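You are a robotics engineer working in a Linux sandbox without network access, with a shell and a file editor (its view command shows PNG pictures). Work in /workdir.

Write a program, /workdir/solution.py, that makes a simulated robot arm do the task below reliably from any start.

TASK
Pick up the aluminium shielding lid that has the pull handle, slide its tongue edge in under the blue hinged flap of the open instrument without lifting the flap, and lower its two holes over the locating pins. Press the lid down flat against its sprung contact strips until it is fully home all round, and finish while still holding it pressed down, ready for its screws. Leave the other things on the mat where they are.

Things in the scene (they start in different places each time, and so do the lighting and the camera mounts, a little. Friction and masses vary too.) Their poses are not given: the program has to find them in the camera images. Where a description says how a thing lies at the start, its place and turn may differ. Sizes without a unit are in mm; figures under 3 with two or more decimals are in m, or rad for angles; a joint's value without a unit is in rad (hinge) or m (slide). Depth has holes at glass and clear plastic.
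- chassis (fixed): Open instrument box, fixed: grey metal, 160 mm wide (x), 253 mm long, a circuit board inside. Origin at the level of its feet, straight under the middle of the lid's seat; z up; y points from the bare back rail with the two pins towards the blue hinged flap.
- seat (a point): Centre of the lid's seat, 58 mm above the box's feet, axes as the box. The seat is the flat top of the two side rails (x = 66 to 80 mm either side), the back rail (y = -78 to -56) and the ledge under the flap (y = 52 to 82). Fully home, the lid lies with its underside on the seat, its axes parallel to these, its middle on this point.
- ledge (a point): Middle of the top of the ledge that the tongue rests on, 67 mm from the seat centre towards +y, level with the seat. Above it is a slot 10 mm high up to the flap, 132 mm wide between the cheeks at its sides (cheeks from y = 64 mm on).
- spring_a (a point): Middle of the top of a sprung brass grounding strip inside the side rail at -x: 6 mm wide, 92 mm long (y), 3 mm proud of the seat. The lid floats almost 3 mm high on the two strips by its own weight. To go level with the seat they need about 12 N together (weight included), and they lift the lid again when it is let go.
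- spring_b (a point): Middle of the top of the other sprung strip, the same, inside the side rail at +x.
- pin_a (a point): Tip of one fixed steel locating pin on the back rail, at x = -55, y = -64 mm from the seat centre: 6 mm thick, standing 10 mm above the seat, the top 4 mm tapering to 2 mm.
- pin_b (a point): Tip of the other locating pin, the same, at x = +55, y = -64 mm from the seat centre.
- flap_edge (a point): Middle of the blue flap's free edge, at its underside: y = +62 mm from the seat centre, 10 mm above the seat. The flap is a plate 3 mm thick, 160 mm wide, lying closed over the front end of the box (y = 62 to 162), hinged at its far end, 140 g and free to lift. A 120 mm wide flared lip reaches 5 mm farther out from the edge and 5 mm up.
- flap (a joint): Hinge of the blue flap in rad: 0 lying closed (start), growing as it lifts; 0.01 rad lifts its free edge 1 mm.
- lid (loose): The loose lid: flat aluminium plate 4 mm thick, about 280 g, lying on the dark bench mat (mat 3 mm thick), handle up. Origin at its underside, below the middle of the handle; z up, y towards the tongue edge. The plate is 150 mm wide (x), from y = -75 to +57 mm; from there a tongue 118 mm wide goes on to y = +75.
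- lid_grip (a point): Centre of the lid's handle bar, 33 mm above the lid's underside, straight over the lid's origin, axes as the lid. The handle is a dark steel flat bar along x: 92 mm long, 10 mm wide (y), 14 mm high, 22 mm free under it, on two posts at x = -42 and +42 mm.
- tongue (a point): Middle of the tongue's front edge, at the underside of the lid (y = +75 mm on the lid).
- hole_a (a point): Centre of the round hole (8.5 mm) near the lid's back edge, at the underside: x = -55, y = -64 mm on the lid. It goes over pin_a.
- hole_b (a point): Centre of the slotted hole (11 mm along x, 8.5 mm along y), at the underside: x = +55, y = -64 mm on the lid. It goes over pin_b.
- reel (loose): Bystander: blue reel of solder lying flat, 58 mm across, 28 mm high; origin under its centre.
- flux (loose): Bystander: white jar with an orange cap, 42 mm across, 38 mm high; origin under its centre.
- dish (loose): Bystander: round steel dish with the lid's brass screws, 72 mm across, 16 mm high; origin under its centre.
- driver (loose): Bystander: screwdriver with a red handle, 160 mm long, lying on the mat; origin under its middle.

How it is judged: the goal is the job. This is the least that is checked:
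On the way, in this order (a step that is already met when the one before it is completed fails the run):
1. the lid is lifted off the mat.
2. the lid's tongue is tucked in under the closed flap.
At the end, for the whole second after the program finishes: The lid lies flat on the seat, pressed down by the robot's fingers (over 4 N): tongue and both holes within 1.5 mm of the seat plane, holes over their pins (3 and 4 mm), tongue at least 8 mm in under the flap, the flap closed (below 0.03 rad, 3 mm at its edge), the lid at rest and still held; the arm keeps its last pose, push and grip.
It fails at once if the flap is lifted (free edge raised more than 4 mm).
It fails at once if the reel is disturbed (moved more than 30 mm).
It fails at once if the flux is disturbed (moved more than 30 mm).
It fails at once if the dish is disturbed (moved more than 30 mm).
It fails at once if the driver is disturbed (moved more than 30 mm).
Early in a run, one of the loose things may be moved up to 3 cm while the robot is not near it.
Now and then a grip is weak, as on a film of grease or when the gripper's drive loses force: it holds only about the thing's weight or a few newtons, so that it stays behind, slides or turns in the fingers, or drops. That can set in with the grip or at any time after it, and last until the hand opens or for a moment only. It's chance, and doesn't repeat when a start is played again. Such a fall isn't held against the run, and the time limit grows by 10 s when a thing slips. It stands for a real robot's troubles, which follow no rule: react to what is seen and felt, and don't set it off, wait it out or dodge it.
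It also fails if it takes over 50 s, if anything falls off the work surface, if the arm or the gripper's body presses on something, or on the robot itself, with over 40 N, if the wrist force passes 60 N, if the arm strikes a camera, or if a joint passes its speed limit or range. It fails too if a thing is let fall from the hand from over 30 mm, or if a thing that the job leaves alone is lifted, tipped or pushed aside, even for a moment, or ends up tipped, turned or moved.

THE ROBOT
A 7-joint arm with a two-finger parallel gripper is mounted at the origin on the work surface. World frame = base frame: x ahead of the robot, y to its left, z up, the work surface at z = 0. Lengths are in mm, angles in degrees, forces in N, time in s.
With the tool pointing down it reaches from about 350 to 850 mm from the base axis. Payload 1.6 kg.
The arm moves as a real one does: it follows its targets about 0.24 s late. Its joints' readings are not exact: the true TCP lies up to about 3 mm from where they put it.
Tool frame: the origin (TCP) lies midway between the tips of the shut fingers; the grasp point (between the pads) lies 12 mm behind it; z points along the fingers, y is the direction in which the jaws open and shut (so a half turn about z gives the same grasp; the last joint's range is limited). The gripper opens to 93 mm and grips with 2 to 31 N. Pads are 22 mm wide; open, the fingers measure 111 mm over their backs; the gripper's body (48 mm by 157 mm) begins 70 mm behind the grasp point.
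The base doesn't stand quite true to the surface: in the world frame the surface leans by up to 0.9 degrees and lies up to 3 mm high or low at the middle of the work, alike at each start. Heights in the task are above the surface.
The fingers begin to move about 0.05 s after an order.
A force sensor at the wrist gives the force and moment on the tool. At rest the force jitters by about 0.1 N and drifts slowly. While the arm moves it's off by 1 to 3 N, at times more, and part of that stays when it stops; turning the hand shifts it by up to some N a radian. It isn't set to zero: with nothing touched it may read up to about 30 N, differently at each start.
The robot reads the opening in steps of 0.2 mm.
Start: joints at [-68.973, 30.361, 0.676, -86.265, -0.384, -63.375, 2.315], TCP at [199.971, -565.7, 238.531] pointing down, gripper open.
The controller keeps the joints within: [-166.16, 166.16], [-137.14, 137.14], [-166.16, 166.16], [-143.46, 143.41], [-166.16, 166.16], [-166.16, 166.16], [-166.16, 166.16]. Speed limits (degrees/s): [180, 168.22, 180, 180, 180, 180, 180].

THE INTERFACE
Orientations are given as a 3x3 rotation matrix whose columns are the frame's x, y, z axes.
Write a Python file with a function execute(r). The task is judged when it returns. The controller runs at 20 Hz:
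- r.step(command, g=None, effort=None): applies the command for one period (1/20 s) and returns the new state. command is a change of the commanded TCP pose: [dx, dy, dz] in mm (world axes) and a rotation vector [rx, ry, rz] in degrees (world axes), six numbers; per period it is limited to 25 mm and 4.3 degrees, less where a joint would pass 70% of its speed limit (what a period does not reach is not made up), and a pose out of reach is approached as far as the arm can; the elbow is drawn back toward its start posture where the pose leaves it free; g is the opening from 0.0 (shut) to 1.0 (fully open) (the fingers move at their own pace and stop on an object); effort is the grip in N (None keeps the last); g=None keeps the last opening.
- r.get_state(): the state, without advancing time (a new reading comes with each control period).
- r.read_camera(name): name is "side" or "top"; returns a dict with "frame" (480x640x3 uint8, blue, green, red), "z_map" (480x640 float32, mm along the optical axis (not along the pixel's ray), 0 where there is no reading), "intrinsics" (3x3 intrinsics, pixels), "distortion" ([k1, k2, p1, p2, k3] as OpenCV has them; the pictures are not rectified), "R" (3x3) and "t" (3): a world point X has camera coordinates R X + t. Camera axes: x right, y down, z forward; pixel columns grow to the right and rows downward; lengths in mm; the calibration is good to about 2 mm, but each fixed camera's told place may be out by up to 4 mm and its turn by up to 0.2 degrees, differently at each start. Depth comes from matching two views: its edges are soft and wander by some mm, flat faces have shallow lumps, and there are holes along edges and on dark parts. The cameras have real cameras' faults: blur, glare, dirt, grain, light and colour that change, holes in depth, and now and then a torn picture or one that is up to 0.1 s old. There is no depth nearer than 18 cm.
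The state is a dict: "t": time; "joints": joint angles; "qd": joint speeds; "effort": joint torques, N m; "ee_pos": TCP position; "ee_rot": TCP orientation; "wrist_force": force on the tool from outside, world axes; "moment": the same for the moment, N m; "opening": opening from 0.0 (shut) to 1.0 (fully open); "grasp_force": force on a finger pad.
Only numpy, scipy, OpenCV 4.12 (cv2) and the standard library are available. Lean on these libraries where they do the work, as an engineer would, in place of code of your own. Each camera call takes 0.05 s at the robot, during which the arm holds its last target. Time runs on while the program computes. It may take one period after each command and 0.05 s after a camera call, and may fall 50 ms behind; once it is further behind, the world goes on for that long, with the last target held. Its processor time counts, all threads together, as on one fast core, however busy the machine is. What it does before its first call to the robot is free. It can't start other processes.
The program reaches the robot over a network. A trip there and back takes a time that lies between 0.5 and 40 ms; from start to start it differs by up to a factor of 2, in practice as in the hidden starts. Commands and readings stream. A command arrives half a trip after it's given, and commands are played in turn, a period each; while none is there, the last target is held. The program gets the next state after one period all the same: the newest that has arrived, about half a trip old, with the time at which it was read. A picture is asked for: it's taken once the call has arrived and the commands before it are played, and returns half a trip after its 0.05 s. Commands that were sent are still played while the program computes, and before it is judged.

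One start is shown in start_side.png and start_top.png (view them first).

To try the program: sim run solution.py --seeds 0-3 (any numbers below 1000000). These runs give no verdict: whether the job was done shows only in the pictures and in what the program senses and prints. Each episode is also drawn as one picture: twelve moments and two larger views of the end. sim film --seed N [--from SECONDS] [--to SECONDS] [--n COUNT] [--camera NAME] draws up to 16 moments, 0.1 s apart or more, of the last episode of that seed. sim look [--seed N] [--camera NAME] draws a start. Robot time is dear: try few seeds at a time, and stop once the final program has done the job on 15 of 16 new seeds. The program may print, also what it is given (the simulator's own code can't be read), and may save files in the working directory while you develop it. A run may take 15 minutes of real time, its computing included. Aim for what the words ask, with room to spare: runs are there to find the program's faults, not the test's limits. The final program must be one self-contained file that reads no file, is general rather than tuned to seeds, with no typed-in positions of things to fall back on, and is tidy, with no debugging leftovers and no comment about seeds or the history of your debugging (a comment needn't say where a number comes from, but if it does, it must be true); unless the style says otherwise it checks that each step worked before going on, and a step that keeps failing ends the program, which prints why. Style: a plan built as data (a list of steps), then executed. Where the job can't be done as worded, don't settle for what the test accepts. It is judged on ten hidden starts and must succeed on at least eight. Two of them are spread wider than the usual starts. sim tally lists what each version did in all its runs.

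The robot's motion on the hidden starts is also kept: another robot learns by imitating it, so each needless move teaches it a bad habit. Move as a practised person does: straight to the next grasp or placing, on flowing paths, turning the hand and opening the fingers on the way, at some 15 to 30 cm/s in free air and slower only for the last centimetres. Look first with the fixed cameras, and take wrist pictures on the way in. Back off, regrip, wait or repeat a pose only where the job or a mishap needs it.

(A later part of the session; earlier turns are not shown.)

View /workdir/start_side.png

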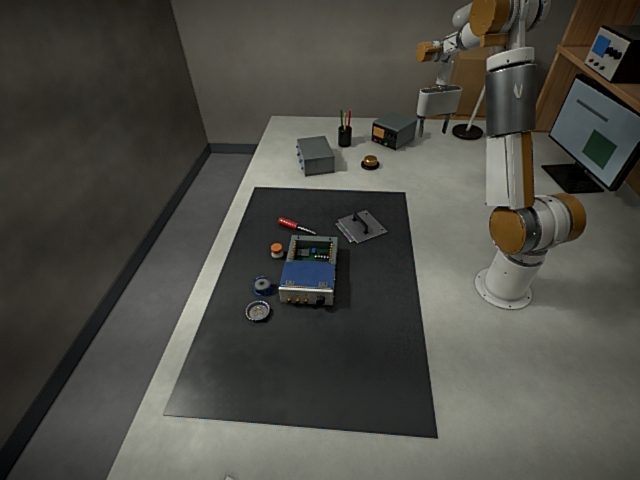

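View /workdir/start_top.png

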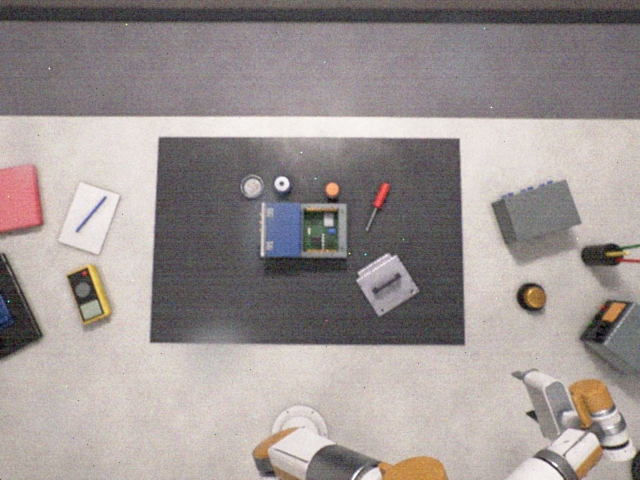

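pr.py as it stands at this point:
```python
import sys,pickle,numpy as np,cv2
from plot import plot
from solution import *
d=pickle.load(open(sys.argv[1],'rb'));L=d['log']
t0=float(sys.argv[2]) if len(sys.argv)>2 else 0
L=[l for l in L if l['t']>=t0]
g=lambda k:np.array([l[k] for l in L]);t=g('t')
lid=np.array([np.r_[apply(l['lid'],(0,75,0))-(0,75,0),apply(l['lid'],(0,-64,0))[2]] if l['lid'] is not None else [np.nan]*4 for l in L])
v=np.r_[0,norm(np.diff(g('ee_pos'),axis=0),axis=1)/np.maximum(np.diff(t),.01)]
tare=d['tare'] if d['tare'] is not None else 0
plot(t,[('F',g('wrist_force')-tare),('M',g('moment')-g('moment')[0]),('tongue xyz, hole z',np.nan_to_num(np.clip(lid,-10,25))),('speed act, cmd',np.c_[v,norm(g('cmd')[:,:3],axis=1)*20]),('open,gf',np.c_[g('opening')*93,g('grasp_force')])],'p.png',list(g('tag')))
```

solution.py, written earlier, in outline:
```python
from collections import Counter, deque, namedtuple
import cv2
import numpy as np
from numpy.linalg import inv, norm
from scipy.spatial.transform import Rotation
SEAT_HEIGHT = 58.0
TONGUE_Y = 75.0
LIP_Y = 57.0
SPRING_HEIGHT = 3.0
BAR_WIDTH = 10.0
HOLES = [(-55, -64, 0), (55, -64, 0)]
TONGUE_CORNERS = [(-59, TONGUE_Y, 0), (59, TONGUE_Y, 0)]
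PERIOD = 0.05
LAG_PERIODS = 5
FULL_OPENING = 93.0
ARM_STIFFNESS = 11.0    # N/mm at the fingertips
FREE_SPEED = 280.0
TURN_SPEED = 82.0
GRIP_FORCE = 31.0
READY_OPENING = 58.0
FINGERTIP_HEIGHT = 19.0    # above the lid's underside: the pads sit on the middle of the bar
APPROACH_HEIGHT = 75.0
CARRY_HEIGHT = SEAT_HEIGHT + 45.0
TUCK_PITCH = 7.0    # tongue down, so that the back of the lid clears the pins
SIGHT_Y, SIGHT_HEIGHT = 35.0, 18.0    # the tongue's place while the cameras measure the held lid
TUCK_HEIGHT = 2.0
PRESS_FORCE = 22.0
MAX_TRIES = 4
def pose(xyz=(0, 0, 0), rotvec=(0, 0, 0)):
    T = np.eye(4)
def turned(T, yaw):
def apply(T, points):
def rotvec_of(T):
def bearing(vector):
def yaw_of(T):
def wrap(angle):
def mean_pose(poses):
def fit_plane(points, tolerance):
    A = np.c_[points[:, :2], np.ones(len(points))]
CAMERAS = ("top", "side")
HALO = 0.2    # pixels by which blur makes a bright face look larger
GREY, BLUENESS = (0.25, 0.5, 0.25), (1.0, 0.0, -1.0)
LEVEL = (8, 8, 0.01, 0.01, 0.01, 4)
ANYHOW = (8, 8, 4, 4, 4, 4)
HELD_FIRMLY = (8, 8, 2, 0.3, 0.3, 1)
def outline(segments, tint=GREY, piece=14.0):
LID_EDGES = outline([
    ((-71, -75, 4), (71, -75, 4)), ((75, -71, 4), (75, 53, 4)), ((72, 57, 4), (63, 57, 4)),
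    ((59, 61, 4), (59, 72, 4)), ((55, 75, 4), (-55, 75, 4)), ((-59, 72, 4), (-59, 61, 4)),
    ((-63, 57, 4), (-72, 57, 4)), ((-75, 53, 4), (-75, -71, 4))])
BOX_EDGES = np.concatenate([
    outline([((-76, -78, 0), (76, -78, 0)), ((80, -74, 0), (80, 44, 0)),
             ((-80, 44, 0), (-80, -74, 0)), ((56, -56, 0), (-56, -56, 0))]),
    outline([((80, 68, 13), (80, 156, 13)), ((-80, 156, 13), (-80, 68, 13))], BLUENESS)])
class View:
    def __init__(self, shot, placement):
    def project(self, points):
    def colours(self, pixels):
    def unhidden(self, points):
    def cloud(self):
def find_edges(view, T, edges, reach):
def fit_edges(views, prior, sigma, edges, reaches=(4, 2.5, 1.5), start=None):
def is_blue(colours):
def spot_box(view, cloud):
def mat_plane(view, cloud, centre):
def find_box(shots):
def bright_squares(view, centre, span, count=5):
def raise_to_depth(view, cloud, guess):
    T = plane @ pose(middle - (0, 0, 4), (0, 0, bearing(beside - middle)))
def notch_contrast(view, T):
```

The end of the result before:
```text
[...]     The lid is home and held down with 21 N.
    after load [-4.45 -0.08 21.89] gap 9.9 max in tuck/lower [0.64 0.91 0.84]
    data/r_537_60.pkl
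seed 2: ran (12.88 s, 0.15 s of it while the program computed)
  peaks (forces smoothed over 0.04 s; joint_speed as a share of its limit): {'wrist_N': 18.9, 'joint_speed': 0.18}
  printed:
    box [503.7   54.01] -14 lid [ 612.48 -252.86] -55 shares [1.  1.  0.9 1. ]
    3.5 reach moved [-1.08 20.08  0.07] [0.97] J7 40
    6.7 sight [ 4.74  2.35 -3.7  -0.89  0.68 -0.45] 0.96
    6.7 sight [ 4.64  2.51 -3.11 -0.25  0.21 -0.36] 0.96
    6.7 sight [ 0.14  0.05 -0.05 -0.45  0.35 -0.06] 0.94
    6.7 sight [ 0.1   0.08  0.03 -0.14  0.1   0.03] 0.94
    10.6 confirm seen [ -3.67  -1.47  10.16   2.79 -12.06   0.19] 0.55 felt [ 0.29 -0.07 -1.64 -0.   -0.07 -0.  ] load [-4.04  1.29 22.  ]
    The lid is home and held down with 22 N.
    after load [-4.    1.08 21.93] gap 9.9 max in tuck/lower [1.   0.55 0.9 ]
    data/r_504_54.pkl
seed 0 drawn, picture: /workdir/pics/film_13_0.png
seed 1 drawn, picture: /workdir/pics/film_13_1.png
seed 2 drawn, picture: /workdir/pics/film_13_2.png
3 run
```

```bash
cd /workdir; python3 pr.py data/r_504_54.pkl; cat > crop.py <<'E'
import sys,pickle
from solution import *
rows=[]
for f in sys.argv[1:]:
    d=pickle.load(open(f,'rb'));row=[]
    for tag in('sight','confirm'):
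      for c in CAMERAS:
        P=[p for p in d['pics'] if p[0]==tag and p[1]==c]
        if not P: row.append(np.zeros((450,450,3),np.uint8));continue
        v=View(P[-1][3],d['pl'][c]);u=v.project(d['seat'][None,:3,3])[0].astype(int)
        row.append(cv2.resize(P[-1][3]['frame'][u[1]-45:u[1]+45,u[0]-45:u[0]+45],None,fx=5,fy=5,interpolation=cv2.INTER_CUBIC))
    rows.append(np.hstack(row))
cv2.imwrite('v.png',np.vstack(rows))
E
python3 crop.py data/r_534_-19.pkl data/r_537_60.pkl data/r_504_54.pkl
```

View /workdir/p.png

View /workdir/v.png

View /workdir/pics/film_13_2.png

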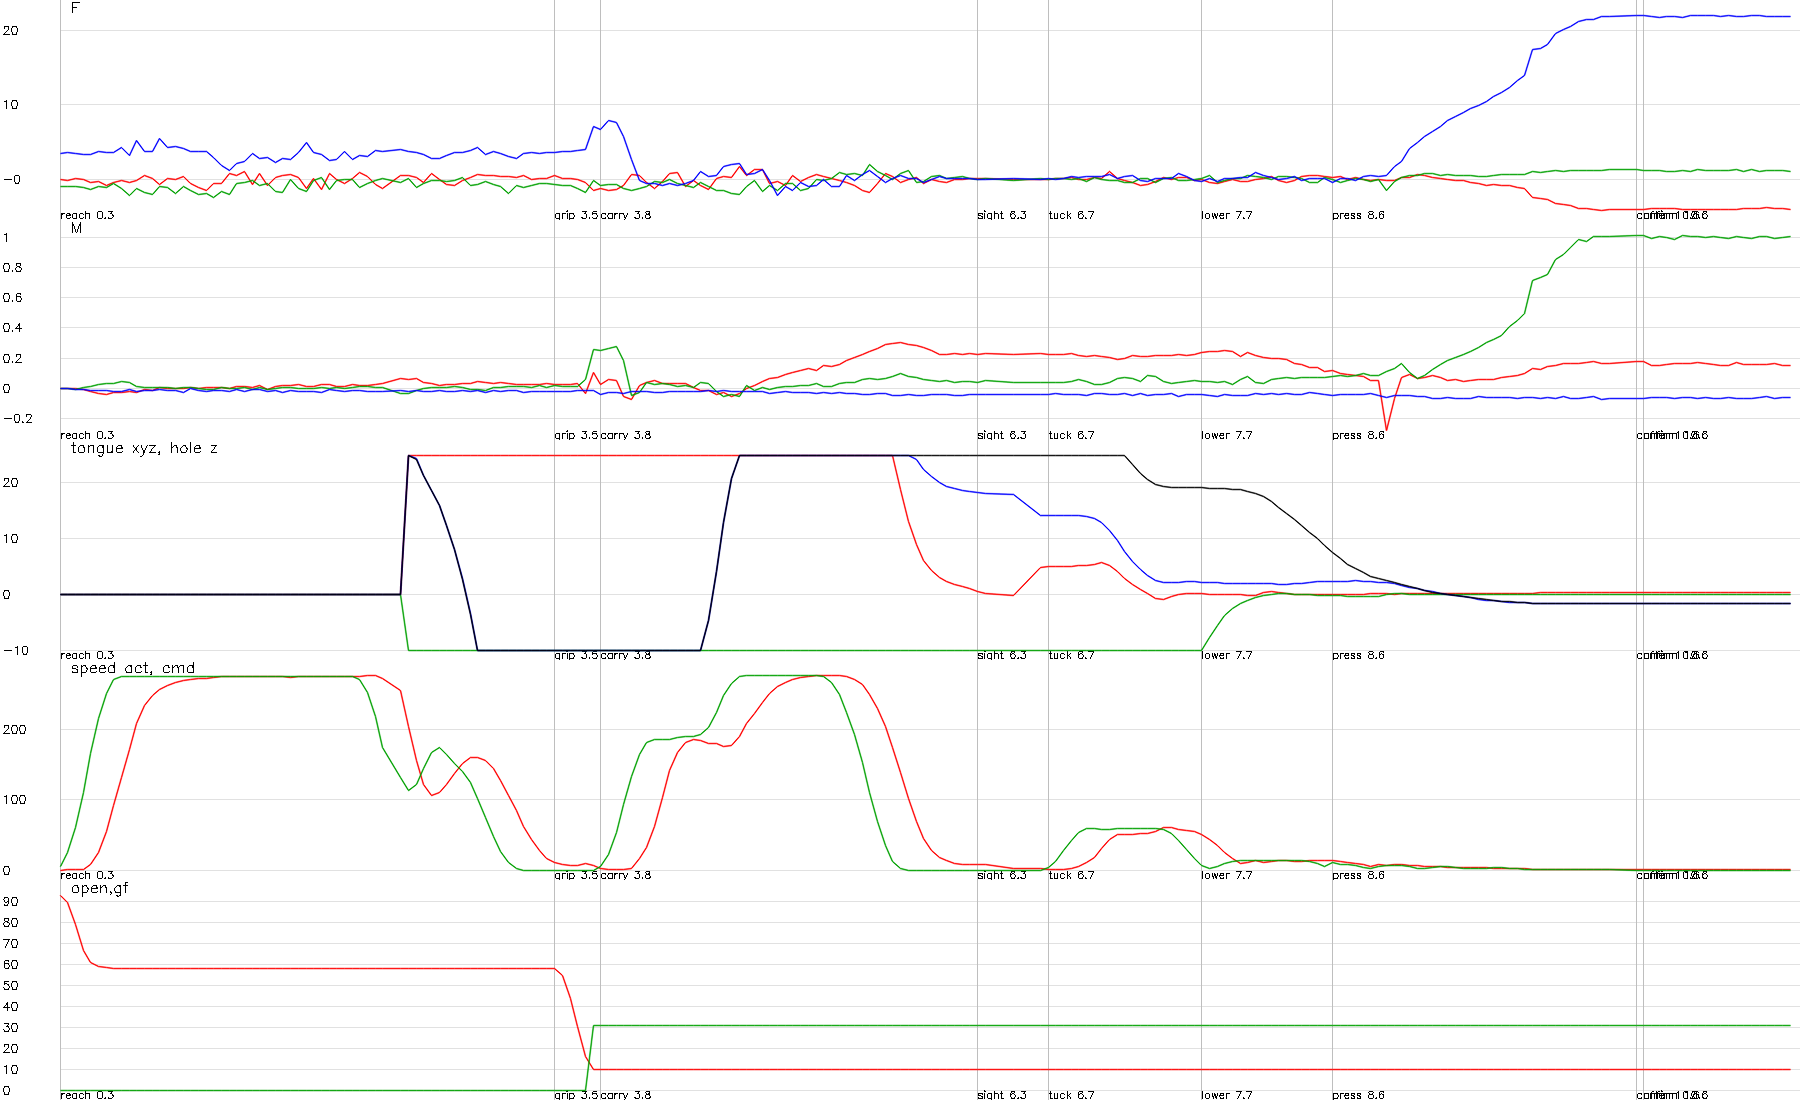

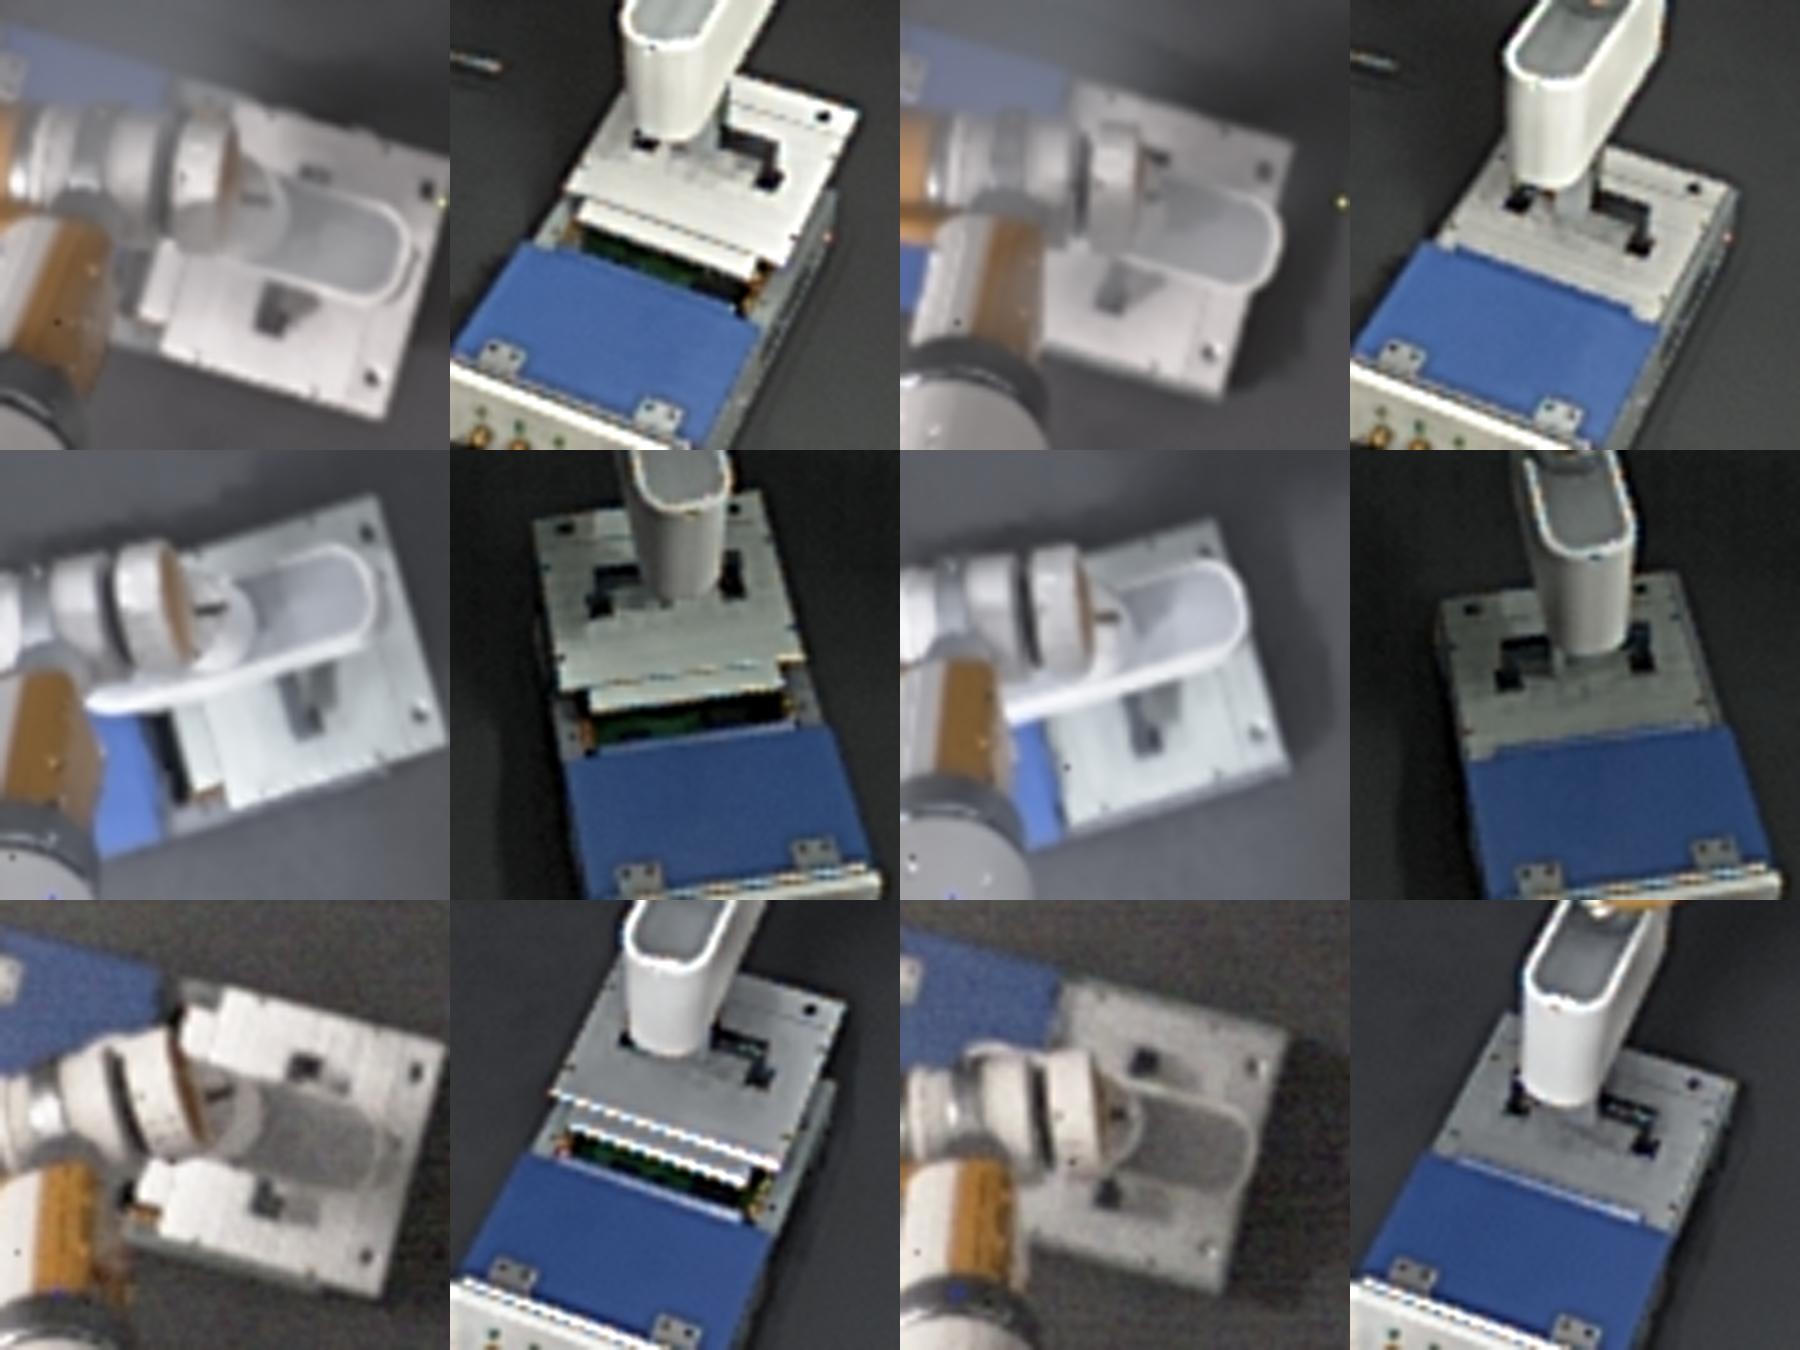

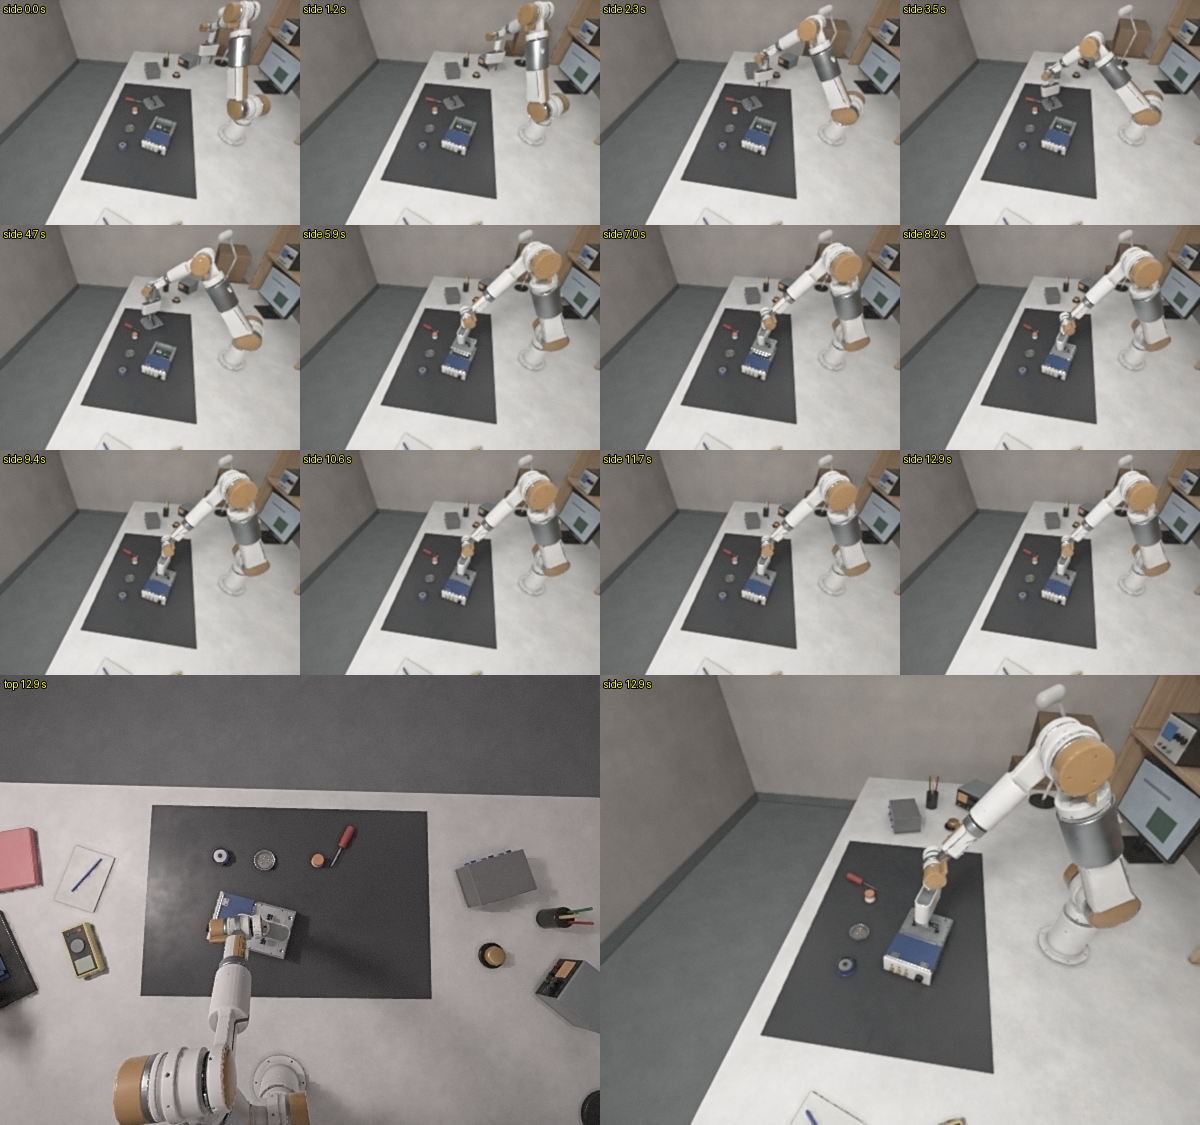

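```bash
cd /workdir; cat > a4.py <<'E'
import sys,pickle
from solution import *
np.set_printoptions(precision=2,suppress=True,linewidth=200)
ims=[]
for f in sys.argv[1:]:
    d=pickle.load(open(f,'rb'))
    for c in CAMERAS:
        P=[p for p in d['pics'] if p[1]==c]
        v=View(P[-1][3],d['pl'][c]@d['seat']);X=v.cloud().reshape(-1,3)
        o=[]
        for sx in(-1,1):
            for y0,y1 in((-66,-25),(20,50)):
                m=(X[:,0]*sx>20)&(X[:,0]*sx<66)&(X[:,1]>y0)&(X[:,1]<y1)&(X[:,2]>-10)&(X[:,2]<25)
                o.append((m.sum().item(),round(float(np.median(X[m,2])),1) if m.any() else None))
        red=[]
        for p in P:
            w=View(p[3],d['pl'][c]);I=w.image;Y=w.cloud();m=(I[...,2]>1.9*I[...,1])&(I[...,2]>50)&(I[...,1]<1.3*I[...,0]+5)&(Y[...,0]>550)&(abs(Y[...,1])<450)&(Y[...,2]<35)
            red.append(np.argwhere(m).mean(0))
        print(f,c,o,'red px',np.array(red)[-1]-red[0])
    ims.append(np.hstack([cv2.resize(p[3]['frame'][160:260,300:460],None,fx=3,fy=3,interpolation=cv2.INTER_CUBIC) for p in [q for q in d['pics'] if q[1]=='side'][:3]]))
cv2.imwrite('v.png',np.vstack(ims))
E
python3 a4.py data/r_*.pkl
```

View /workdir/v.png

```text
data/r_504_54.pkl top [(158, 5.9), (43, 9.0), (148, 3.4), (86, 5.4)] red px [ -4.13 -10.83]
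data/r_504_54.pkl side [(107, 3.4), (100, 4.3), (10, 7.9), (102, 2.7)] red px [ 5.3  -5.64]
data/r_534_-19.pkl top [(204, 3.2), (58, 3.6), (107, 4.2), (23, 4.1)] red px [-0.05 -0.  ]
data/r_534_-19.pkl side [(107, 5.9), (93, 6.3), (0, None), (82, 4.7)] red px [-0.16 -0.03]
data/r_537_60.pkl top [(209, 4.9), (157, 5.6), (16, 11.1), (0, None)] red px [ 0.   -0.17]
data/r_537_60.pkl side [(57, 6.9), (104, 3.8), (112, 5.7), (107, 3.0)] red px [-0.14 -0.24]
```

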